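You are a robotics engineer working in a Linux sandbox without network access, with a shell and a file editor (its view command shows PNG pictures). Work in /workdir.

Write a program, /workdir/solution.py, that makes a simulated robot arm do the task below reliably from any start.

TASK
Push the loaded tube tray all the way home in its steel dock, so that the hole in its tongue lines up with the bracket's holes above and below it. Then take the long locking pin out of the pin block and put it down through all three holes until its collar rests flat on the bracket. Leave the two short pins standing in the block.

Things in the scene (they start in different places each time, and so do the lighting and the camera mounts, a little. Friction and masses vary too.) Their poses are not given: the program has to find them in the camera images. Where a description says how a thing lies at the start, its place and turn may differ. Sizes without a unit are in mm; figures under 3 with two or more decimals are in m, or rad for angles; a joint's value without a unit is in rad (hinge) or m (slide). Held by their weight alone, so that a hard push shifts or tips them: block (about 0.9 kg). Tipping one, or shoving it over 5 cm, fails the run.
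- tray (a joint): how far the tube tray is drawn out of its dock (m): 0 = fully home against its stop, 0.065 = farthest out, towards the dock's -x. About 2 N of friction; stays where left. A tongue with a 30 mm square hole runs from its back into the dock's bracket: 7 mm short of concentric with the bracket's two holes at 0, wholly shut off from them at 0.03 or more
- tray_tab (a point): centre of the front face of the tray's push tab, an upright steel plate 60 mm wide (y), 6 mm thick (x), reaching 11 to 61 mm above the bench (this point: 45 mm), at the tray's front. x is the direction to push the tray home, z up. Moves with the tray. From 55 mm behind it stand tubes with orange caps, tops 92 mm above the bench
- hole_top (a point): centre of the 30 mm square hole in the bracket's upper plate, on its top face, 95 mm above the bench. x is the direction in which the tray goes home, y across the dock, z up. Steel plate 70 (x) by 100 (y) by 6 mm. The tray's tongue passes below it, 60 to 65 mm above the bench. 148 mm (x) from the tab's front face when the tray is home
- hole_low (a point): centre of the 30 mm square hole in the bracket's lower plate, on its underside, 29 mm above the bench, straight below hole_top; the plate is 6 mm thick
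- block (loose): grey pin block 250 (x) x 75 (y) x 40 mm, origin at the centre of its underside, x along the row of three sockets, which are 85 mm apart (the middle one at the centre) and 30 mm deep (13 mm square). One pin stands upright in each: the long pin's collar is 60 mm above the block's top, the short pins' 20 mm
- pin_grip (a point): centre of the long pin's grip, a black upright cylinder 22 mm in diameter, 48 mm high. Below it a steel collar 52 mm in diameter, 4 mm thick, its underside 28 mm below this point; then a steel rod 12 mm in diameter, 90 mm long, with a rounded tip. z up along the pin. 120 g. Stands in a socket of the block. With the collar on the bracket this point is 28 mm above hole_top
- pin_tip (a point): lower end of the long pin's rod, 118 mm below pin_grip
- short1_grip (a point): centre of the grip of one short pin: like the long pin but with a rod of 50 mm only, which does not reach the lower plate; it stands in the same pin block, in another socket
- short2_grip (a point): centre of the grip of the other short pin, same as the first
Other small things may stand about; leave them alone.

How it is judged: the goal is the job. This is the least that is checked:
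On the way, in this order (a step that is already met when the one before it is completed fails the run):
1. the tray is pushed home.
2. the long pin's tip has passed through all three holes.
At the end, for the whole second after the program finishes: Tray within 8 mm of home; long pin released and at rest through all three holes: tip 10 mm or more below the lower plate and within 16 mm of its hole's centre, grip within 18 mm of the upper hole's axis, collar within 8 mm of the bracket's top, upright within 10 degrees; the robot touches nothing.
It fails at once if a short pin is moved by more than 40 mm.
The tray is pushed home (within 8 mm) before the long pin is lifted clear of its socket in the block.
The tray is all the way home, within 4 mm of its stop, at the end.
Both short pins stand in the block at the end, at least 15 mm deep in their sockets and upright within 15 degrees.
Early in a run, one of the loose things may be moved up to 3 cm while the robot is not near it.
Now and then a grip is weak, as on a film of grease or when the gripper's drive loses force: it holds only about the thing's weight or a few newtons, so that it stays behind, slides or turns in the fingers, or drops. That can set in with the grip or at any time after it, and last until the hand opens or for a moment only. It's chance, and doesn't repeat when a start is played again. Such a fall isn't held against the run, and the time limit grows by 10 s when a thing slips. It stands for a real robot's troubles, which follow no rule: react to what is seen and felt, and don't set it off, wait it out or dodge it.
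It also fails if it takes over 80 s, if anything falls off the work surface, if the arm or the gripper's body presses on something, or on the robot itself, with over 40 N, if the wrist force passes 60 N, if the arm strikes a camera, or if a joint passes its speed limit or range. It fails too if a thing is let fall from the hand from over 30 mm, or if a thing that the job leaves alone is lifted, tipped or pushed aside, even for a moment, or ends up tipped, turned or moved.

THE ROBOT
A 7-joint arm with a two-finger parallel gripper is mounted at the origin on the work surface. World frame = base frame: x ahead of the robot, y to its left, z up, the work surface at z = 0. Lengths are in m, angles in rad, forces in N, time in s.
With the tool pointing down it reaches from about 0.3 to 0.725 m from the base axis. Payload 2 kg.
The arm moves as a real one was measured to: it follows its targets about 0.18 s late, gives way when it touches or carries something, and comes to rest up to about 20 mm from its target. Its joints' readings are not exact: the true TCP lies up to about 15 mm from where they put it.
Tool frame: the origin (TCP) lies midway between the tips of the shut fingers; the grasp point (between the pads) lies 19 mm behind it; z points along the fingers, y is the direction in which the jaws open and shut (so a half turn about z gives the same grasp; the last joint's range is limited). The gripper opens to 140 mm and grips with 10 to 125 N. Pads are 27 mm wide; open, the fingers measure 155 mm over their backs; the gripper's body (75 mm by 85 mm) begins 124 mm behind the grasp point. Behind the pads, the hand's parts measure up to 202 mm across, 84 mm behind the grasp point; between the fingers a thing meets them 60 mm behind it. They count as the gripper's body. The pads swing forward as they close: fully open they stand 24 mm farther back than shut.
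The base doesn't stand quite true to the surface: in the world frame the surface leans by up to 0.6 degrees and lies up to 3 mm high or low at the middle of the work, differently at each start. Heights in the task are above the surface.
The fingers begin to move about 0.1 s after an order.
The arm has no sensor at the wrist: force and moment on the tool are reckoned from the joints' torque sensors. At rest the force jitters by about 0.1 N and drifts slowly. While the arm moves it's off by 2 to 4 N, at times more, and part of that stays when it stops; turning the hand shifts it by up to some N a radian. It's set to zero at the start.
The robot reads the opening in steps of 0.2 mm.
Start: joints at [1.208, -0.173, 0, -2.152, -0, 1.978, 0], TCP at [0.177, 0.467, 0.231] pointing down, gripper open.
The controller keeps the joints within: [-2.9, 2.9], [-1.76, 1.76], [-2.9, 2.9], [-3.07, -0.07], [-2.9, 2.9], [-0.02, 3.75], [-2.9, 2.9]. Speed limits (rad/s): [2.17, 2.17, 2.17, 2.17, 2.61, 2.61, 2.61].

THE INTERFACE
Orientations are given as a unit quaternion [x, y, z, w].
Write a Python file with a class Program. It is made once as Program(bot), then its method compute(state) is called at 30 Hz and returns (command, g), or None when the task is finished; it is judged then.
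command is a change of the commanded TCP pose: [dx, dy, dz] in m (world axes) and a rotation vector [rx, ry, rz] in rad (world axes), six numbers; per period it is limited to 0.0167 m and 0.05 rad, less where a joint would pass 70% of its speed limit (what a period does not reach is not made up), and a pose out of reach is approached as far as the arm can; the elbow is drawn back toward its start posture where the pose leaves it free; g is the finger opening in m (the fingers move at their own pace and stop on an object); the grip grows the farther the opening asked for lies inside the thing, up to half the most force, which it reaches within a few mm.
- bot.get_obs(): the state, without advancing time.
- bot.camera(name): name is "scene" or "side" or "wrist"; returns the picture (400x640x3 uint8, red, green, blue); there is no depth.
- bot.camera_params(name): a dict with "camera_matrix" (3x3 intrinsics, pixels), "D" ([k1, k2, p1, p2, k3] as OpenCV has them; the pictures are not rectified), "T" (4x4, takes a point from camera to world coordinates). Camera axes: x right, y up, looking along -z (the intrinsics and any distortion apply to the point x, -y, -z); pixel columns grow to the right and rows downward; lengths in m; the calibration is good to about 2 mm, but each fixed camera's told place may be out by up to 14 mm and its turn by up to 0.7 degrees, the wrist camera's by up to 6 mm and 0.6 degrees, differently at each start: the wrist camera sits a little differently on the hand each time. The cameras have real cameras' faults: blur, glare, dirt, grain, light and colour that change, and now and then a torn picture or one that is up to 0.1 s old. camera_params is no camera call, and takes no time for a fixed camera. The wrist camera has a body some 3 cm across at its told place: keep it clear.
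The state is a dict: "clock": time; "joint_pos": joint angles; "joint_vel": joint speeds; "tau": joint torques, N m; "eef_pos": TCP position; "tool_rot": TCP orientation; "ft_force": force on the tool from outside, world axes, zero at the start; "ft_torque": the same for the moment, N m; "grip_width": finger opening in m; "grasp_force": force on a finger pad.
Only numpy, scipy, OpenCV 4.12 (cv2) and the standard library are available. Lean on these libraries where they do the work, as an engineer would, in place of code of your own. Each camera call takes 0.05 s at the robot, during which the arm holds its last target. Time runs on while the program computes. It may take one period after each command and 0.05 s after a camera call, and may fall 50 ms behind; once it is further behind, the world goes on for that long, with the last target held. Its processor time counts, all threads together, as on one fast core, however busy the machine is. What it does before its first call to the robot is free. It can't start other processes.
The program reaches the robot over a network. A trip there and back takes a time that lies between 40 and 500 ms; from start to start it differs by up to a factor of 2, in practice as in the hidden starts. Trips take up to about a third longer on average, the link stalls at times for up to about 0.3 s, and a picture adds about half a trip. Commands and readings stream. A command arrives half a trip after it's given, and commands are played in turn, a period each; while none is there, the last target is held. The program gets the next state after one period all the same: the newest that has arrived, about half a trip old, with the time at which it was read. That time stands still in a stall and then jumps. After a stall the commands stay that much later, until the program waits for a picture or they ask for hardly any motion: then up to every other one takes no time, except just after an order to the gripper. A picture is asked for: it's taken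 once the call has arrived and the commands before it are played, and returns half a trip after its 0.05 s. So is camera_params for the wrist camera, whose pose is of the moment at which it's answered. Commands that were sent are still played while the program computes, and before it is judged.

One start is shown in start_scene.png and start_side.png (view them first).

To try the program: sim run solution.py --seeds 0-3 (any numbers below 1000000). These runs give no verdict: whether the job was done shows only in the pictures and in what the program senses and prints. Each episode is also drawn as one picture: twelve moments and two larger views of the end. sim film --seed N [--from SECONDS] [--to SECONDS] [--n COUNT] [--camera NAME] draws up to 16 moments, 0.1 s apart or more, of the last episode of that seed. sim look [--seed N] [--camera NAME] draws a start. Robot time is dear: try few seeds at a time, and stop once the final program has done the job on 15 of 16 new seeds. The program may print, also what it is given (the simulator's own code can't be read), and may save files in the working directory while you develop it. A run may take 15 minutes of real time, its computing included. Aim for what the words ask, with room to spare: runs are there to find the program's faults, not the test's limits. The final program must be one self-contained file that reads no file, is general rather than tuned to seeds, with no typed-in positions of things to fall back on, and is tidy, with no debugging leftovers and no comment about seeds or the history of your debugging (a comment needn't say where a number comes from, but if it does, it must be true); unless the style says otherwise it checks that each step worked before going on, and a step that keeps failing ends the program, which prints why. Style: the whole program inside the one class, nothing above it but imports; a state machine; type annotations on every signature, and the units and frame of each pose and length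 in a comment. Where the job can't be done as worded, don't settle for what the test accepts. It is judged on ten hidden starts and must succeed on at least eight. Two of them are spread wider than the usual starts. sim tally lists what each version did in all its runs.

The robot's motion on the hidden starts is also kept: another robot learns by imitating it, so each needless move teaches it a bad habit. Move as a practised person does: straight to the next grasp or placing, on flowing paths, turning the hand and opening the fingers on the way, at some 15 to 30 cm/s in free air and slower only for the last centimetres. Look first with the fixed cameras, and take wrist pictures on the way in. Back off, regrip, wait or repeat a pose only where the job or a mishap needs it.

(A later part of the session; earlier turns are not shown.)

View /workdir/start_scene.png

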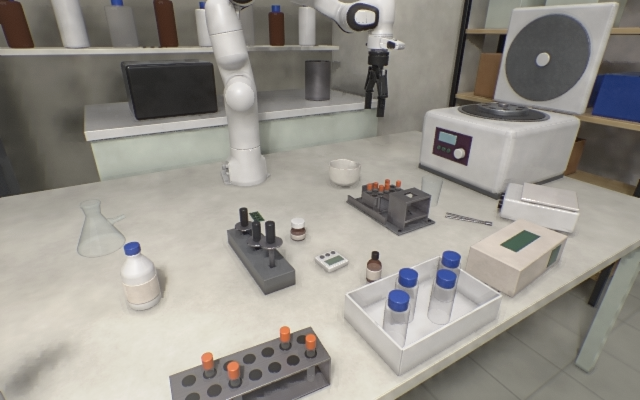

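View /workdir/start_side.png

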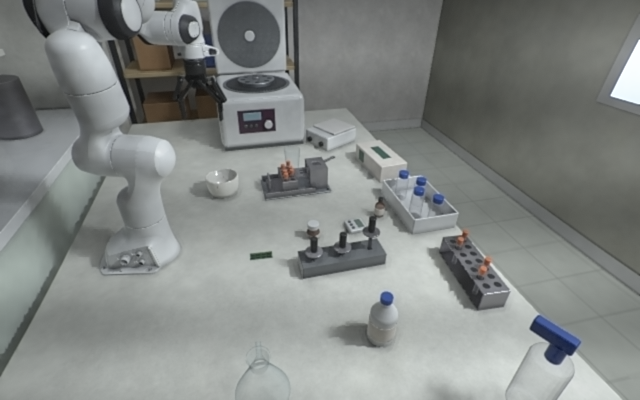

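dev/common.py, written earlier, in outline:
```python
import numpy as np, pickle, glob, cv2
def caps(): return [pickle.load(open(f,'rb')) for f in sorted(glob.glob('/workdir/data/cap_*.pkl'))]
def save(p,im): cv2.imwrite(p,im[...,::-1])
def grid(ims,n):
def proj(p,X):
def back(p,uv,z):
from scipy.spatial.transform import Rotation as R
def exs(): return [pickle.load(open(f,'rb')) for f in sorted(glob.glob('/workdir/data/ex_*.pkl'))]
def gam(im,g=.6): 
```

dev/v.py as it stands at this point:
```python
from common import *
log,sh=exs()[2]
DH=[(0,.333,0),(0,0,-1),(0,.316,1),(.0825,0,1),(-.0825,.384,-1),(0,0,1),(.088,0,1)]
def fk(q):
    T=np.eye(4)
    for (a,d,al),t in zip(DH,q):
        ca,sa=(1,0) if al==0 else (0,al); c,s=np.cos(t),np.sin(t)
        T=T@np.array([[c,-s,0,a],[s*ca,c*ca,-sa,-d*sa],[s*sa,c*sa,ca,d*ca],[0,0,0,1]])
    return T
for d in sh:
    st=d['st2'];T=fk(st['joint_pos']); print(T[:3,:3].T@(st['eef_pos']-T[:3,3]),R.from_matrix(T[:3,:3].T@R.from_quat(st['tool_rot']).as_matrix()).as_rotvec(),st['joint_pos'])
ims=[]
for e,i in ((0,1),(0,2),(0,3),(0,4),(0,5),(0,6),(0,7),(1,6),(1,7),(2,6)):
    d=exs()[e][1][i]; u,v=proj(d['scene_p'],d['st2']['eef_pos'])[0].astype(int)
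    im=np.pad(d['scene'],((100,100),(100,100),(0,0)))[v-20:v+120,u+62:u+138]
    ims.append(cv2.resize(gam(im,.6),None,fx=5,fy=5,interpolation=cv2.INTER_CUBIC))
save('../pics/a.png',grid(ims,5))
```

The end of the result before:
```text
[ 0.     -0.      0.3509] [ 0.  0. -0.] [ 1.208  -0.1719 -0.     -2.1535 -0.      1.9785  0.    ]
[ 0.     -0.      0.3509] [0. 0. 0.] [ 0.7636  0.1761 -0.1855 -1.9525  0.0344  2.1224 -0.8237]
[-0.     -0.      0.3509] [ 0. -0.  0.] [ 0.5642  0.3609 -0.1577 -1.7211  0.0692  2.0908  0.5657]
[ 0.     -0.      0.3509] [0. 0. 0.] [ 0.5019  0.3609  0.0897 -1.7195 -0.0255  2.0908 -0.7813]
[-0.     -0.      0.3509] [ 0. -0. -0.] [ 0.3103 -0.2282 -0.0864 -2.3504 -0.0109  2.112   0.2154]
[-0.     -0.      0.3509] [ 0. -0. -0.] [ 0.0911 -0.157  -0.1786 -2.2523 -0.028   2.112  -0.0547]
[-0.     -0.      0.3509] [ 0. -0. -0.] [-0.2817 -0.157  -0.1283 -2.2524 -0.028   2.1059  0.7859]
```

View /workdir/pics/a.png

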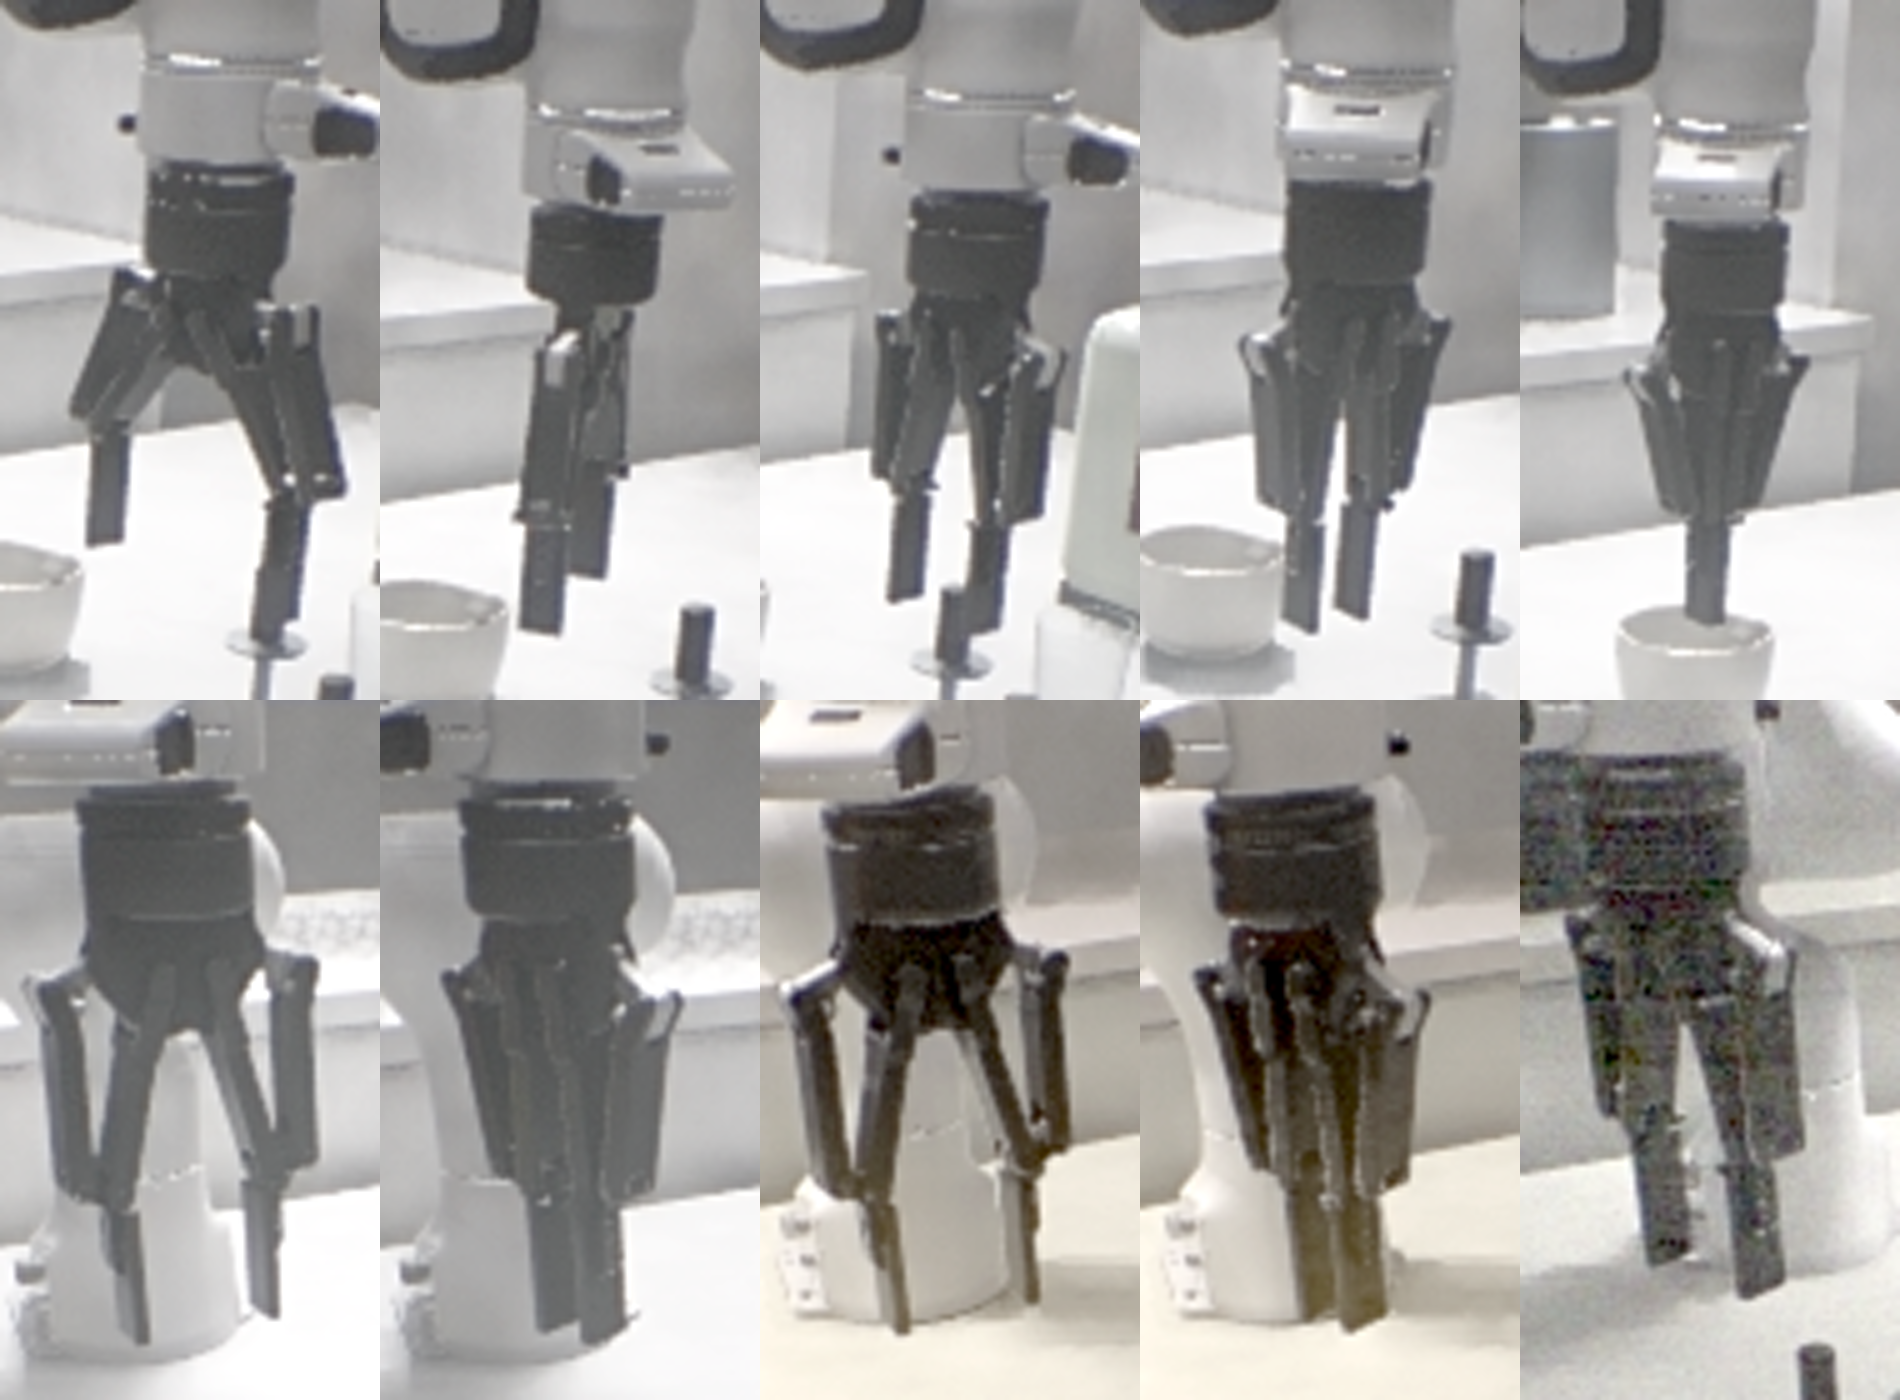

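```bash
cd /workdir/dev; cat > head.py <<'E'
import itertools
from collections import deque
from dataclasses import dataclass
from typing import Any, Callable, Generator, Iterable, Optional, Sequence

import cv2
import numpy as np
from scipy.spatial.transform import Rotation


class Program:
    """Pushes the tube tray home, then locks it with the long pin.

    Dock, tray, block, pin and hand are modelled as boxes and cylinders. Their edges are fitted to
    the pictures by one Kalman filter that also learns the errors of the cameras and of the joints'
    readings, so the hand is placed relative to the things as they are seen. A state machine does
    the job; each state is a generator that yields commands and returns the next state's name.

    Units are m, rad, s and N unless a comment says mm or px. A pose is a 4x4 matrix, in the world
    frame unless its comment names another.
    """

    @dataclass
    class Shape:
        """The solids of a rigid body and samples of their edges, in the body's frame (m)."""
        to_solid: np.ndarray  # (S, 4, 4) body frame to each solid's frame
        half: np.ndarray      # (S, 3) half sizes
        black: np.ndarray     # (S,) solid is black, so only its outline shows
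        point: np.ndarray     # (N, 3) edge samples
        along: np.ndarray     # (N, 3) piece of edge that each sample stands for
        faces: np.ndarray     # (N, 2, 3) normals of the two faces that meet there
        smooth: np.ndarray    # (N,) on a round side, so seen only as an outline
        owner: np.ndarray     # (N,) index of the solid

    @dataclass
    class View:
        """One picture and the robot's readings when it was taken."""
        camera: str
        image: np.ndarray     # RGB
        slope: np.ndarray     # (h, w, 2) brightness gradient, in units of the weakest clear edge
        texture: np.ndarray   # (h, w, 4) edge direction (doubled angle) and polarity
        joints: np.ndarray    # rad
        opening: float        # m

    @dataclass
    class Edges:
        """The edge samples of a body that a view should show."""
        pixel: np.ndarray     # (N, 2) px
        normal: np.ndarray    # (N, 2) unit normal in the picture, outward on an outline
        weight: np.ndarray    # (N,)
        black: np.ndarray     # (N,) known to be darker inside
        wrench: np.ndarray    # (N, 6) px along the normal per world twist of the body

E
cat > vision.py <<'E'
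    # ------------------------------------------------------------------ models

    # Arm: modified Denavit-Hartenberg rows (a in m, d in m, alpha in quarter turns).
    LINKS = ((0, .333, 0), (0, 0, -1), (0, .316, 1), (.0825, 0, 1), (-.0825, .384, -1), (0, 0, 1), (.088, 0, 1))
    TOOL_LENGTH = .3509  # m from the last joint's frame to the TCP

    # Boxes are (x0, x1, y0, y1, z0, z1) in mm; one wholly at y > 0 has a mirror twin at y < 0.
    # Dock frame: origin on the bench below hole_top, x the way the tray goes home, z up.
    DOCK = ((-205, 40, -72, 72, 0, 5),                                    # base
            (-205, -20, 65, 70, 5, 25),                                   # rails
            (-35, 35, 47, 53, 5, 89),                                     # bracket's walls
            (-35, -15, -53, 53, 89, 95), (15, 35, -53, 53, 89, 95), (-15, 15, 15, 53, 89, 95),
            (15, 35, -47, 47, 29, 35))                                    # lower plate's open end
    # Tray frame: the dock frame when the tray is home.
    TRAY = ((-148, -142, -30, 30, 11, 61),                                # tab
            (-98, -45, -62, 62, 11, 65),                                  # tube rack
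            (-45, -22, -35, 35, 60, 65), (8, 25, -35, 35, 60, 65), (-22, 8, 15, 35, 60, 65))
    TAB_X = -.148          # m, tab's front face in the tray frame
    CAPS = (-.072, 0, .085)  # m, middle of the orange caps in the tray frame
    BRACKET_TOP = .095     # m above the bench
    # Block frame: origin at the centre of its underside, x along the sockets.
    BLOCK = (-125, 125, -37.5, 37.5, 0, 40)
    SOCKETS = (-85, 0, 85)  # mm along the block's x
    LONG_GRIP, SHORT_GRIP = 128, 88  # mm, grip centres above the bench
    # Pin frame: origin at the grip's centre, z up along the pin.
    PIN_TIP, PIN_COLLAR = -.118, -.028  # m, rod's end and collar's underside
    # Hand, mm in the tool frame.
    HAND = dict(body_r=37.5, body_0=-240, body_1=-192, palm_x=17, palm_y=41, palm_1=-158,
                pivot_y=12.7, pivot_z=-178.5, pad_gap=9, inner_x=18, inner_t=6, elbow_y=31, elbow_z=-185,
                crank=32, crank_a=1.33, knee_y=18, knee_z=-6.5, outer_x=13.5, outer_t=5.5, pad_0=-65, pad_1=0)

    @staticmethod
    def pose(position: Sequence[float] = (0, 0, 0), turn: Sequence[float] = (0, 0, 0)) -> np.ndarray:
        """Pose from a position (m) and a rotation vector (rad)."""
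        out = np.eye(4)
        out[:3, :3] = cv2.Rodrigues(np.array(turn, float))[0]
        out[:3, 3] = position
        return out

    @staticmethod
    def carry(pose: np.ndarray, points: Any) -> np.ndarray:
        """Points (m) given in a frame, expressed in the frame that its pose is given in."""
        return np.asarray(points) @ pose[:3, :3].T + pose[:3, 3]

    def boxes(self, rows: Iterable[Sequence[float]], black: bool = False) -> list[tuple]:
        """Solids (pose in the body frame, half sizes in m, round, black) from rows in mm."""
        solids = []
        for row in rows:
            span = np.reshape(row, (3, 2)) / 1000
            for side in (1, -1) if span[1, 0] > 0 else (1,):
                solids.append((self.pose(span.mean(1) * (1, side, 1)), np.ptp(span, axis=1) / 2, False, black))
        return solids

    def cylinder(self, x: float, radius: float, z0: float, z1: float, black: bool) -> tuple:
        """A solid whose axis is parallel to the body's z (mm, body frame)."""
        return (self.pose((x / 1000, 0, (z0 + z1) / 2000)), np.array([radius, radius, (z1 - z0) / 2]) / 1000,
                True, black)

    def pin_solids(self, x: float, z: float, rod: float) -> list[tuple]:
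        """Grip, collar and rod of an upright pin with its grip's centre at x, z (mm, body frame)."""
        return [self.cylinder(x, 11, z - 24, z + 24, True), self.cylinder(x, 26, z - 28, z - 24, False),
                self.cylinder(x, 6, z - 28 - rod, z - 28, False)]

    def block_shape(self, long_socket: float) -> Shape:
        """The block with the short pins, given the long pin's socket (mm along the block's x)."""
        pins = [self.pin_solids(x, self.SHORT_GRIP, 20) for x in self.SOCKETS if x != long_socket]
        return self.shape(self.boxes([self.BLOCK]) + pins[0] + pins[1])

    def hand_shape(self, opening: float) -> Shape:
        """The gripper in the tool frame at an opening (m); each finger is a parallelogram linkage."""
        h = self.HAND
        gap = 500 * opening
        swing = np.arcsin((gap + h["pad_gap"] - h["pivot_y"]) / 100)
        back = 100 * (np.cos(swing) - 1)
        pivot = np.array([h["pivot_y"], h["pivot_z"]])
        knuckle = pivot + 100 * np.array([np.sin(swing), np.cos(swing)])
        crank = swing + h["crank_a"]
        elbow = np.array([h["elbow_y"], h["elbow_z"]]) + h["crank"] * np.array([np.sin(crank), np.cos(crank)])
        solids = [self.cylinder(0, h["body_r"], h["body_0"], h["body_1"], True)]
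        solids += self.boxes([(-h["palm_x"], h["palm_x"], -h["palm_y"], h["palm_y"], h["body_1"], h["palm_1"]),
                              (-13.5, 13.5, gap + .01, gap + 7.5, back + h["pad_0"], back + h["pad_1"])], True)
        bars = ((pivot, knuckle, h["inner_x"], h["inner_t"]),
                (elbow, knuckle + (h["knee_y"], h["knee_z"]), h["outer_x"], h["outer_t"]))
        for (a, b, width, thick), side in itertools.product(bars, (1, -1)):
            (y, z), (dy, dz) = (a + b) / 2000, b - a
            solids.append((self.pose((0, side * y, z), (-side * np.arctan2(dy, dz), 0, 0)),
                           np.array([width, thick, np.hypot(dy, dz) / 2 + 4]) / 1000, False, True))
        return self.shape(solids)

    def shape(self, solids: list[tuple]) -> Shape:
        """Samples the solids' edges about every 8 mm, leaving out seams between flush solids."""
        parts = []
        for index, (pose, half, is_round, _) in enumerate(solids):
            sides = 20 if is_round else 4
            angle = 2 * np.pi * np.arange(sides) / sides
            out = np.c_[np.cos(angle), np.sin(angle), np.zeros(sides)]
            out_next, up = np.roll(out, -1, 0), np.tile([0., 0, 1], (sides, 1))
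            corner = (out + out_next) * half * (.51 if is_round else 1)
            before, rise = np.roll(corner, 1, 0), up * half
            start = np.vstack([corner - rise, before + rise, before - rise])
            span = np.vstack([2 * rise, corner - before, corner - before])
            faces = np.stack([np.vstack([out, out, out]), np.vstack([out_next, up, -up])], 1)
            count = np.ceil(np.linalg.norm(span, axis=1) / .008).astype(int)
            edge = np.repeat(np.arange(len(count)), count)
            along = (span / count[:, None])[edge]
            place = np.arange(len(edge)) - (np.cumsum(count) - count)[edge] + .5
            turn = pose[:3, :3].T
            parts.append((self.carry(pose, start[edge] + along * place[:, None]), along @ turn, faces[edge] @ turn,
                          (edge < sides) & is_round, np.full(len(edge), index)))
        point, along, faces, smooth, owner = (np.concatenate(column) for column in zip(*parts))
        to_solid = np.linalg.inv([solid[0] for solid in solids])
        half = np.array([solid[1] * ((.88, .88, 1) if solid[2] else 1) for solid in solids])

        def filled(a: int, b: int) -> np.ndarray:
            probe = point + 3e-4 * (a * faces[:, 0] + b * faces[:, 1])
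            local = to_solid[:, :3, :3] @ probe.T + to_solid[:, :3, 3:]
            inside = (np.abs(local) < half[..., None]).all(1)
            inside[owner, np.arange(len(owner))] = False
            return inside.any(0)

        first, second = filled(1, -1), filled(-1, 1)
        keep = ((first | second) == filled(1, 1)) & ~(first & second)
        return self.Shape(to_solid, half, np.array([solid[3] for solid in solids]),
                          point[keep], along[keep], faces[keep], smooth[keep], owner[keep])

    # ------------------------------------------------------------------ tree of uncertain frames

    JOINTS = tuple(f"joint{i}" for i in range(7))
    FRAMES = ("scene", "side", "bench", "dock", "tray", "block", *JOINTS, "hand", "wrist", "pin")  # parents first

    def slot(self, name: str) -> slice:
        """Where a frame's six errors (shift in m, turn in rad, own axes) sit in the filter's state."""
        start = 6 * self.FRAMES.index(name)
        return slice(start, start + 6)

    def place(self, name: str, parent: Optional[str], pose: np.ndarray, sigma: Sequence[float]) -> None:
        """Sets a frame's pose in its parent's frame and its uncertainty, forgetting the old ones."""
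        slot = self.slot(name)
        self.parent[name], self.anchor[name] = parent, pose
        self.error[slot] = self.spread[slot] = self.spread[:, slot] = 0
        self.loosen(name, sigma)

    def loosen(self, name: str, sigma: Sequence[float]) -> None:
        """Allows that a frame has moved by about sigma (m and rad, own axes)."""
        self.spread[self.slot(name), self.slot(name)] += np.diag(np.square(sigma))

    def frames(self, joints: np.ndarray) -> dict[str, np.ndarray]:
        """Best estimate of every frame's pose, given the joints' readings (rad)."""
        angle = dict(zip(self.JOINTS, joints))
        world = {None: np.eye(4)}
        for name, error in zip(self.FRAMES, self.error.reshape(-1, 6)):
            own = self.pose(error[:3], error[3:] + (0, 0, angle.get(name, 0)))
            world[name] = world[self.parent[name]] @ self.anchor[name] @ own
        return world

    def twists(self, world: dict[str, np.ndarray], name: Optional[str]) -> np.ndarray:
        """World twist (m, rad) of a frame per unit of each of the filter's states."""
        out = np.zeros((6, len(self.error)))
        while name is not None:
            turn, (x, y, z) = world[name][:3, :3], world[name][:3, 3]
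            block = out[:, self.slot(name)]
            block[:3, :3] = block[3:, 3:] = turn
            block[:3, 3:] = np.array([[0, -z, y], [z, 0, -x], [-y, x, 0]]) @ turn
            name = self.parent[name]
        return out

    def build_frames(self) -> None:
        """Starts the filter from the told calibration; the things are placed once they are found."""
        self.parent = dict.fromkeys(self.FRAMES)
        self.anchor = dict.fromkeys(self.FRAMES, np.eye(4))
        self.error = np.zeros(6 * len(self.FRAMES))
        self.spread = np.zeros((len(self.error),) * 2)
        self.lens = {name: self.bot.camera_params(name) for name in ("scene", "side", "wrist")}
        flip = np.diag([1., -1, -1, 1])  # told camera axes to OpenCV's
        for name in ("scene", "side"):
            self.place(name, None, self.lens[name]["T"] @ flip, [.007] * 3 + [.006] * 3)
        for name, parent, (a, d, alpha) in zip(self.JOINTS, (None, *self.JOINTS), self.LINKS):
            link = self.pose((a, 0, 0), (alpha * np.pi / 2, 0, 0)) @ self.pose((0, 0, d))
            self.place(name, parent, link, (0, 0, 0, 0, 0, .006))
        self.place("hand", self.JOINTS[-1], self.pose((0, 0, self.TOOL_LENGTH)), [0] * 6)
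        hand = self.frames(self.state["joint_pos"])["hand"]
        self.place("wrist", "hand", np.linalg.inv(hand) @ self.lens["wrist"]["T"] @ flip, [.003] * 3 + [.005] * 3)
        self.place("bench", None, self.pose((.5, 0, 0)), (0, 0, .002, .005, .005, 0))

    # ------------------------------------------------------------------ edges in pictures

    def snap(self, camera: str) -> View:
        """Takes a picture and prepares its edge maps."""
        image = self.bot.camera(camera)
        self.state = self.bot.get_obs()
        grey = image.astype(np.float32).mean(2)
        grey = np.sqrt(cv2.GaussianBlur(grey, (0, 0), .7) / (np.percentile(grey[::4, ::4], 80) + 1) + .1)
        slope = np.dstack([cv2.Scharr(grey, -1, 1, 0), cv2.Scharr(grey, -1, 0, 1)]) / 32
        slope /= .008 + 3 * np.median(np.abs(slope[::4, ::4]))
        gx, gy = cv2.split(slope)
        size = cv2.sqrt(gx * gx + gy * gy + 2)
        gx, gy = gx / size, gy / size
        return self.View(camera, image, slope, cv2.merge([gx * gx - gy * gy, 2 * gx * gy, gx, gy]),
                         self.state["joint_pos"], self.state["grip_width"])

    def project(self, camera: str, world: dict[str, np.ndarray], points: np.ndarray) -> tuple[np.ndarray, np.ndarray]:
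        """Pixels of world points (m), and how they change with the points (px per m)."""
        back, lens = np.linalg.inv(world[camera]), self.lens[camera]
        pixel, rate = cv2.projectPoints(self.carry(back, points).reshape(-1, 3), np.zeros(3), np.zeros(3),
                                        lens["camera_matrix"], lens["D"])
        return pixel.reshape(-1, 2), rate[:, 3:6].reshape(-1, 2, 3) @ back[:3, :3]

    def edges(self, view: View, world: dict[str, np.ndarray], name: str, shapes: dict[str, Shape]) -> Optional[Edges]:
        """The edges of one of the shapes that the others leave in sight, or None if there are none."""
        shape, turn, eye = shapes[name], world[name][:3, :3].T, world[view.camera][:3, 3]
        point, faces = self.carry(world[name], shape.point), shape.faces @ turn
        facing = (np.einsum("nij,nj->ni", faces, eye - point) > 0).sum(1)
        black = shape.black[shape.owner]
        local = self.carry(np.linalg.inv(world[view.camera]), point)
        pick = np.flatnonzero(((facing == 1) | (facing == 2) & ~shape.smooth & ~black)
                              & (local[:, 2] > .17) & (np.abs(local[:, 0]) < 1.3 * local[:, 2]))
        if not len(pick):
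            return None
        point, along, black, outward = point[pick], shape.along[pick] @ turn, black[pick], faces[pick].sum(1)
        across = np.cross(along, point - eye)
        across *= (np.sign((across * outward).sum(1)) / (np.linalg.norm(across, axis=1) + 1e-12))[:, None]
        # A black outline shows only where nothing black lies just beside it, in front or behind.
        probe = point + np.where(black[:, None], .005 * local[pick, 2:] * across, 5e-4 * outward)
        clear = np.ones(len(pick), bool)
        for other, body in shapes.items():
            to_solid = (body.to_solid @ np.linalg.inv(world[other])).astype(np.float32)
            origin = (to_solid[:, :3, :3] @ eye + to_solid[:, :3, 3])[..., None].astype(np.float32)
            ray = to_solid[:, :3, :3] @ (probe - eye).T.astype(np.float32) + np.float32(1e-9)
            middle, reach = -origin / ray, np.abs(body.half[..., None].astype(np.float32) / ray)
            enter, leave = (middle - reach).max(1), (middle + reach).min(1)
            hit = (enter < leave) & (enter > 0) & ((enter < 1) | body.black[:, None] & black)
            if other == name:
                hit[shape.owner[pick], np.arange(len(pick))] = False
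            clear &= ~hit.any(0)
        pixel, rate = self.project(view.camera, world, point)
        clear &= ((pixel > 6) & (pixel < np.array(view.image.shape[1::-1]) - 7)).all(1)
        if clear.sum() < 4:
            return None
        point, rate = point[clear], rate[clear]
        tangent = np.einsum("nij,nj->ni", rate, along[clear])
        length = np.linalg.norm(tangent, axis=1) + 1e-9
        normal = tangent[:, ::-1] * (1, -1) / length[:, None]
        gain = np.einsum("ni,nij->nj", normal, rate)
        sign = np.sign((gain * across[clear]).sum(1))[:, None]
        return self.Edges(pixel[clear], normal * sign, np.minimum(length, 4), black[clear],
                          np.c_[gain, np.cross(point, gain)] * sign)

    def match(self, view: View, groups: Sequence[Optional[Edges]], radius: int, blur: float = 0) -> np.ndarray:
        """How well the edges fit (0 to 1) for each shift in the picture of up to radius px."""
        groups = [group for group in groups if group]
        if not groups:
            return np.zeros((2 * radius + 1,) * 2, np.float32)
        pixel = np.rint(np.vstack([group.pixel for group in groups])).astype(int)
        nx, ny = np.vstack([group.normal for group in groups]).T
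        weight = np.concatenate([group.weight for group in groups])
        black = np.concatenate([group.black for group in groups])
        marks = np.c_[nx * nx - ny * ny, 2 * nx * ny, black * nx, black * ny] * (weight / weight.sum())[:, None]
        low, size = pixel.min(0) - 4, np.ptp(pixel, axis=0) + 9
        template = np.zeros((size[1], size[0], 4), np.float32)
        np.add.at(template, tuple((pixel - low).T[::-1]), marks / (1 + black[:, None]))
        if blur:
            template = cv2.GaussianBlur(template, (0, 0), blur)
        window = cv2.warpAffine(view.texture, np.c_[np.eye(2), radius - low], tuple(size + 2 * radius),
                                flags=cv2.INTER_NEAREST)
        return cv2.matchTemplate(window, template, cv2.TM_CCORR)

    def capture(self, view: View, edges: Edges, rows: np.ndarray) -> np.ndarray:
        """The shift (px) at which the edges fit best, among those the filter finds plausible."""
        drift = np.linalg.lstsq(edges.normal, rows, rcond=1e-2)[0]
        spread = drift @ self.spread @ drift.T + np.eye(2)
        radius = int(np.clip(3 * np.sqrt(np.trace(spread)), 3, 30))
        shift = np.dstack(np.meshgrid(*[np.arange(-radius, radius + 1)] * 2)).reshape(-1, 2)
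        surprise = (shift @ np.linalg.inv(spread) * shift).sum(1)
        return shift[np.argmax(self.match(view, [edges], radius, .7).ravel() - .008 * surprise)]

    @staticmethod
    def candidates(view: View, edges: Edges, shift: np.ndarray) -> tuple[np.ndarray, np.ndarray]:
        """Brightness steps near each edge sample: their offsets along its normal (px) and clarity."""
        steps = (edges.normal @ shift)[:, None] + np.arange(-5., 6)
        where = edges.pixel[:, None] + steps[..., None] * edges.normal[:, None]
        slope = cv2.remap(view.slope, where.astype(np.float32), None, cv2.INTER_CUBIC)
        rise = np.einsum("nkj,nj->nk", slope, edges.normal)
        rise = np.where(edges.black[:, None], np.maximum(rise, 0), np.abs(rise))
        before, peak, after = rise[:, :-2], rise[:, 1:-1], rise[:, 2:]
        is_peak = (peak > before) & (peak >= after)
        offset = steps[:, 1:-1] + is_peak * .5 * (after - before) / np.maximum(2 * peak - before - after, 1e-6)
        return offset, is_peak * (peak ** 2 / ((slope[:, 1:-1] ** 2).sum(2) + 1)) ** 2

    def fit(self, views: Sequence[View], names: Sequence[str]) -> dict[tuple[str, str], float]:
        """Updates the filter with the named bodies' edges in the views.

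        Returns, per camera and body, the share of the expected edges that the picture shows.
        """
        prior, support = self.error.copy(), {}
        shapes = {**self.shapes, "hand": self.hand_shape(views[-1].opening)}
        for widths in ((1.5, 1.5, 1.2, 1), (1, .8, .7, .7)):  # px within which a step counts as the edge
            groups, start = {}, self.error.copy()
            for view in views:
                world = self.frames(view.joints)
                for name in names:
                    edges = self.edges(view, world, name, shapes)
                    if edges:
                        rows = edges.wrench @ (self.twists(world, name) - self.twists(world, view.camera))
                        shift = np.zeros(2) if support else self.capture(view, edges, rows)
                        groups[view.camera, name] = [edges, rows, *self.candidates(view, edges, shift),
                                                     edges.normal @ shift]
            for width in widths:
                information, pull = np.zeros_like(self.spread), np.zeros_like(prior)
                for key, (edges, rows, offset, clarity, expected) in groups.items():
                    vote = clarity * np.exp(-.5 * ((offset - expected[:, None]) / width) ** 2)
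                    total = vote.sum(1) + 1e-9
                    weight = edges.weight * total / (total + .3)
                    support[key] = float(np.minimum(total, 1) @ edges.weight / edges.weight.sum())
                    # Neighbouring samples share their errors, so a body's total weight levels off.
                    weight *= min(1, 2 * support[key]) ** 2 / (4 + weight.sum() / 60)
                    information += (rows.T * weight) @ rows
                    pull += (rows.T * weight) @ ((vote * offset).sum(1) / total + rows @ (start - prior))
                spread = np.linalg.solve(np.eye(len(prior)) + self.spread @ information, self.spread)
                self.error = prior + spread @ pull
                for group in groups.values():
                    group[-1] = group[1] @ (self.error - start)
        self.spread = (spread + spread.T) / 2
        return support

    # ------------------------------------------------------------------ finding the things

    def hotspot(self, views: Sequence[View], cues: Sequence[np.ndarray], height: float) -> np.ndarray:
        """The place within reach (m, world, at the given height) where the views' cues agree best."""
        x, y = np.meshgrid(np.arange(0, .8, .01), np.arange(-.8, .8, .01))
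        grid = np.dstack([x, y, np.full_like(x, height)])
        score = (np.abs(np.hypot(x, y) - .52) < .24).astype(np.float32)
        for view, cue in zip(views, cues):
            pixel = self.project(view.camera, self.frames(view.joints), grid.reshape(-1, 3))[0]
            seen = cv2.remap(cv2.blur(cue, (3, 3)), pixel.reshape(*x.shape, 2).astype(np.float32), None, cv2.INTER_LINEAR)
            score *= cv2.GaussianBlur(seen, (0, 0), 3)
        return grid.reshape(-1, 3)[np.argmax(score)]

    def rate_guess(self, views: Sequence[View], shapes: dict[str, Shape], radius: int) -> float:
        """How well the shapes fit where the filter has them, each view allowed a shift of radius px."""
        world = self.frames(views[0].joints)
        return float(np.mean([self.match(view, [self.edges(view, world, name, shapes) for name in shapes],
                                         radius, 1).max() for view in views]))

    def on_bench(self, point: np.ndarray, yaw: float) -> np.ndarray:
        """Pose in the bench frame of a thing that stands below a world point (m), turned by yaw."""
        return self.pose((*(point - self.anchor["bench"][:3, 3])[:2], 0), (0, 0, yaw))

    def find_dock(self, views: Sequence[View]) -> None:
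        """Places dock and tray: the orange caps tell where, the edges which way round."""
        cues = []
        for view in views:
            red, green, blue = cv2.split(view.image / view.image[::4, ::4].mean((0, 1)).astype(np.float32))
            cues.append(np.clip(np.minimum(red - green, red - blue) / (red + .2) - .1, 0, .2))
        caps = self.hotspot(views, cues, self.CAPS[2])

        def attempt(guess: tuple[float, float]) -> float:
            yaw, drawn = guess
            self.place("dock", "bench", self.on_bench(caps, yaw) @ self.pose((drawn - self.CAPS[0], 0, 0)),
                       (.025, .025, 0, 0, 0, .05))
            self.place("tray", "dock", self.pose((-drawn, 0, 0)), (.005, 0, 0, 0, 0, 0))
            return self.rate_guess(views, {name: self.shapes[name] for name in ("dock", "tray")}, 20)

        yaw, _ = max(itertools.product(np.radians(np.arange(-96, 97, 8)), [.05]), key=attempt)
        attempt(max(itertools.product(yaw + np.radians([-3, 0, 3]), (.035, .045, .055, .065)), key=attempt))

    def find_block(self, views: Sequence[View]) -> None:
        """Places block and long pin: the largest dark thing beside the dock, turned to fit the edges."""
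        cues = []
        for view in views:
            world, grey = self.frames(view.joints), cv2.blur(view.image.astype(np.float32).mean(2), (3, 3))
            cue = np.clip(.85 - grey / (cv2.morphologyEx(grey, cv2.MORPH_CLOSE, np.ones((45, 45))) + 1), 0, .3)
            dock = np.vstack([self.carry(world[name], self.shapes[name].point) for name in ("dock", "tray")])
            cues.append(cv2.fillConvexPoly(cue, cv2.convexHull(self.project(view.camera, world, dock)[0].astype(np.int32)), 0))
        middle = self.hotspot(views, cues, .03)
        variants = {socket: self.block_shape(socket) for socket in self.SOCKETS}

        def attempt(guess: tuple[float, int]) -> float:
            yaw, socket = guess
            self.shapes["block"] = variants[socket]
            self.place("block", "bench", self.on_bench(middle, yaw), (.03, .03, 0, 0, 0, .05))
            self.place("pin", "block", self.pose((socket / 1000, 0, self.LONG_GRIP / 1000)), (.001, .001, 0, .01, .01, 0))
            return self.rate_guess(views, {name: self.shapes[name] for name in ("block", "pin")}, 26)

        yaw, _ = max(itertools.product(np.radians(np.arange(-90, 90, 7.5)), [0]), key=attempt)
        attempt(max(itertools.product(yaw + np.radians([-4, 0, 4]), self.SOCKETS), key=attempt))

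E
cat > eng.py <<'E'
from common import *
import time,os
ns={}
if os.environ.get('SOL','1')=='1' and os.path.exists('/workdir/solution.py'): exec(compile(open('/workdir/solution.py').read(),'solution.py','exec'),ns)
else: exec(compile(open('/workdir/dev/head.py').read()+open('/workdir/dev/vision.py').read(),'eng','exec'),ns)
Program=ns['Program']; cv2.setNumThreads(1)
class Bot:
    def __init__(s,d): s.d=d
    def camera(s,n): return s.d[n]
    def camera_params(s,n): return s.d[n+'_p']
    def get_obs(s): return s.d.get('st2',s.d['st'])
def make(d):
    p=Program.__new__(Program); p.bot=Bot(d); p.state=p.bot.get_obs(); p.build_frames(); mkshapes(p); return p
def mkshapes(p):
    if not hasattr(p,'shapes'): p.shapes={}
    p.shapes.update(dock=p.shape(p.boxes(p.DOCK)),tray=p.shape(p.boxes(p.TRAY)),pin=p.shape(p.pin_solids(0,0,88)))
def start(d):
    p=make(d); V=[p.snap(n) for n in('scene','side')]
    p.find_dock(V); p.find_block(V); p.sup=p.fit(V,('dock','tray','block','pin','hand')); return p,V
def overlay(p,v,S=3,names=('dock','tray','block','pin','hand'),crop=None,g=.7):
    w=p.frames(v.joints); sh={**p.shapes,'hand':p.hand_shape(v.opening)}
    im=cv2.resize(gam(v.image,g),None,fx=S,fy=S,interpolation=cv2.INTER_CUBIC); P=[]
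    for n,c in zip(('dock','tray','block','pin','hand'),[(255,0,0),(0,255,0),(0,200,255),(255,255,0),(255,0,255)]):
        e=p.edges(v,w,n,sh) if n in sh else None
        if e and n in names:
            P.append(e.pixel)
            for q in e.pixel: cv2.circle(im,tuple((((q+.5)*S-.5)*16).astype(int)),12,c,-1,cv2.LINE_AA,4)
    if crop=='auto': return im,np.vstack(P)
    if crop: im=im[int(crop[2]*S):int(crop[3]*S),int(crop[0]*S):int(crop[1]*S)]
    return im
def around(p,v,names,w,h,S):
    im,P=overlay(p,v,S,names,'auto'); c=(P.min(0)+P.max(0))/2*S
    return cv2.getRectSubPix(im,(int(w*S),int(h*S)),tuple(np.round(c)+.5))
def fs(s): return ' '.join('%s.%s=%.2f'%(k[0][:2],k[1][:2],v) for k,v in s.items())
E
cat > t1.py <<'E'
from eng import *
A=[];B=[]
for i,d in enumerate(caps()):
    t=time.process_time(); p,V=start(d); t=time.process_time()-t; w=p.frames(V[0].joints)
    yaw=lambda n:np.degrees(np.arctan2(w[n][1,0],w[n][0,0]))
    print(i,'%.2f'%t,w['dock'][:2,3],'%.0f'%yaw('dock'),'%.3f'%(np.linalg.inv(w['dock'])@w['tray'])[0,3],w['block'][:2,3],'%.0f'%yaw('block'),fs(p.sup))
    A.append(overlay(p,V[0],1.5,crop=(150,480,130,330)));B.append(overlay(p,V[1],1.5,crop=(170,500,120,320)))
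save('../pics/a.png',grid(A[:24],4));save('../pics/b.png',grid(B[:24],4))
E
export OMP_NUM_THREADS=1 OPENBLAS_NUM_THREADS=1; python3 t1.py
```

View /workdir/pics/a.png

```text
0 0.68 [ 0.6783 -0.1108] 15 -0.046 [0.5781 0.288 ] -15 sc.do=0.38 sc.tr=0.42 sc.bl=0.55 sc.pi=0.55 sc.ha=0.54 si.do=0.37 si.tr=0.33 si.bl=0.55 si.pi=0.45 si.ha=0.32
1 0.64 [0.5954 0.2551] -17 -0.057 [ 0.4889 -0.0973] 26 sc.do=0.33 sc.tr=0.36 sc.bl=0.56 sc.pi=0.46 sc.ha=0.53 si.do=0.44 si.tr=0.29 si.bl=0.55 si.pi=0.43 si.ha=0.34
2 0.65 [0.6339 0.2702] -13 -0.058 [ 0.5894 -0.2   ] -28 sc.do=0.36 sc.tr=0.39 sc.bl=0.25 sc.pi=0.12 sc.ha=0.52 si.do=0.52 si.tr=0.42 si.bl=0.27 si.pi=0.07 si.ha=0.32
3 0.68 [ 0.6738 -0.2311] -8 -0.060 [0.5871 0.2202] -28 sc.do=0.26 sc.tr=0.41 sc.bl=0.49 sc.pi=0.49 sc.ha=0.51 si.do=0.42 si.tr=0.36 si.bl=0.51 si.pi=0.48 si.ha=0.36
4 0.68 [ 0.6041 -0.2041] 4 -0.040 [0.6477 0.0883] -6 sc.do=0.37 sc.tr=0.37 sc.bl=0.46 sc.pi=0.55 sc.ha=0.52 si.do=0.43 si.tr=0.46 si.bl=0.52 si.pi=0.43 si.ha=0.10
5 0.65 [0.6409 0.2462] -14 -0.057 [ 0.5085 -0.093 ] 16 sc.do=0.39 sc.tr=0.41 sc.bl=0.57 sc.pi=0.38 sc.ha=0.48 si.do=0.46 si.tr=0.33 si.bl=0.55 si.pi=0.47 si.ha=0.19
6 0.64 [0.5386 0.2375] -4 -0.040 [ 0.5391 -0.1199] -4 sc.do=0.36 sc.tr=0.41 sc.bl=0.54 sc.pi=0.49 sc.ha=0.47 si.do=0.44 si.tr=0.32 si.bl=0.53 si.pi=0.43 si.ha=0.23
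7 0.68 [0.6547 0.2572] 10 -0.047 [ 0.5876 -0.2644] -12 sc.do=0.39 sc.tr=0.37 sc.bl=0.35 sc.pi=0.19 sc.ha=0.49 si.do=0.43 si.tr=0.29 si.bl=0.54 si.pi=0.58 si.ha=0.33
8 0.67 [ 0.5672 -0.249 ] -10 -0.053 [0.4693 0.2308] 28 sc.do=0.39 sc.tr=0.46 sc.bl=0.61 sc.pi=0.59 sc.ha=0.51 si.do=0.42 si.tr=0.32 si.bl=0.51 si.pi=0.50 si.ha=0.26
9 0.73 [ 0.6891 -0.1333] 10 -0.060 [0.6483 0.1493] -6 sc.do=0.35 sc.tr=0.37 sc.bl=0.42 sc.pi=0.45 sc.ha=0.49 si.do=0.36 si.tr=0.36 si.bl=0.51 si.pi=0.59 si.ha=0.28
10 0.69 [0.6407 0.2033] -13 -0.046 [ 0.5602 -0.233 ] 13 sc.do=0.36 sc.tr=0.41 sc.bl=0.54 sc.pi=0.49 sc.ha=0.54 si.do=0.49 si.tr=0.29 si.bl=0.52 si.pi=0.41 si.ha=0.31
11 0.69 [ 0.6542 -0.2152] -11 -0.063 [0.6143 0.2549] -3 sc.do=0.34 sc.tr=0.46 sc.bl=0.56 sc.pi=0.54 sc.ha=0.51 si.do=0.53 si.tr=0.34 si.bl=0.54 si.pi=0.52 si.ha=0.27
12 0.64 [0.6324 0.2217] -16 -0.053 [0.2671 0.219 ] 19 sc.do=0.33 sc.tr=0.37 sc.bl=0.10 sc.pi=0.10 sc.ha=0.48 si.do=0.46 si.tr=0.27 si.bl=0.02 si.pi=0.07 si.ha=0.28
13 0.64 [ 0.6395 -0.0809] -8 -0.062 [0.6096 0.2829] -2 sc.do=0.30 sc.tr=0.41 sc.bl=0.58 sc.pi=0.61 sc.ha=0.53 si.do=0.39 si.tr=0.47 si.bl=0.48 si.pi=0.49 si.ha=0.35
14 0.65 [ 0.7095 -0.0557] 13 -0.048 [0.5324 0.2328] 22 sc.do=0.36 sc.tr=0.31 sc.bl=0.52 sc.pi=0.56 sc.ha=0.52 si.do=0.39 si.tr=0.32 si.bl=0.53 si.pi=0.50 si.ha=0.27
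15 0.65 [0.6433 0.3107] -15 -0.048 [ 0.5378 -0.3342] -4 sc.do=0.41 sc.tr=0.38 sc.bl=0.56 sc.pi=0.40 sc.ha=0.51 si.do=0.34 si.tr=0.20 si.bl=0.59 si.pi=0.54 si.ha=0.32
16 0.64 [ 0.6749 -0.1737] -6 -0.050 [0.4591 0.3049] 21 sc.do=0.35 sc.tr=0.44 sc.bl=0.54 sc.pi=0.62 sc.ha=0.53 si.do=0.43 si.tr=0.33 si.bl=0.53 si.pi=0.52 si.ha=0.29
17 0.65 [0.6802 0.2331] -4 -0.054 [ 0.4761 -0.2433] 3 sc.do=0.33 sc.tr=0.39 sc.bl=0.54 sc.pi=0.58 sc.ha=0.54 si.do=0.32 si.tr=0.18 si.bl=0.58 si.pi=0.57 si.ha=0.29
18 0.67 [ 0.6132 -0.3254] -15 -0.059 [0.6162 0.2634] -8 sc.do=0.42 sc.tr=0.39 sc.bl=0.52 sc.pi=0.54 sc.ha=0.49 si.do=0.39 si.tr=0.37 si.bl=0.54 si.pi=0.47 si.ha=0.24
19 0.65 [ 0.645  -0.2881] -15 -0.058 [0.4565 0.2317] -12 sc.do=0.41 sc.tr=0.47 sc.bl=0.61 sc.pi=0.50 sc.ha=0.52 si.do=0.48 si.tr=0.38 si.bl=0.55 si.pi=0.51 si.ha=0.32
20 0.62 [0.6208 0.2349] -14 -0.046 [ 0.4797 -0.1043] -30 sc.do=0.39 sc.tr=0.36 sc.bl=0.48 sc.pi=0.25 sc.ha=0.56 si.do=0.45 si.tr=0.28 si.bl=0.54 si.pi=0.48 si.ha=0.29
21 0.67 [ 0.61   -0.2092] 1 -0.048 [0.5182 0.0867] -5 sc.do=0.36 sc.tr=0.40 sc.bl=0.52 sc.pi=0.43 sc.ha=0.52 si.do=0.35 si.tr=0.32 si.bl=0.52 si.pi=0.52 si.ha=0.32
22 0.68 [ 0.6751 -0.142 ] 5 -0.035 [0.498  0.2279] 27 sc.do=0.38 sc.tr=0.43 sc.bl=0.64 sc.pi=0.51 sc.ha=0.49 si.do=0.37 si.tr=0.34 si.bl=0.58 si.pi=0.48 si.ha=0.31
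23 0.67 [0.6169 0.1672] -13 -0.052 [ 0.5489 -0.2705] -21 sc.do=0.35 sc.tr=0.43 sc.bl=0.58 sc.pi=0.51 sc.ha=0.53 si.do=0.40 si.tr=0.32 si.bl=0.69 si.pi=0.53 si.ha=0.25
```

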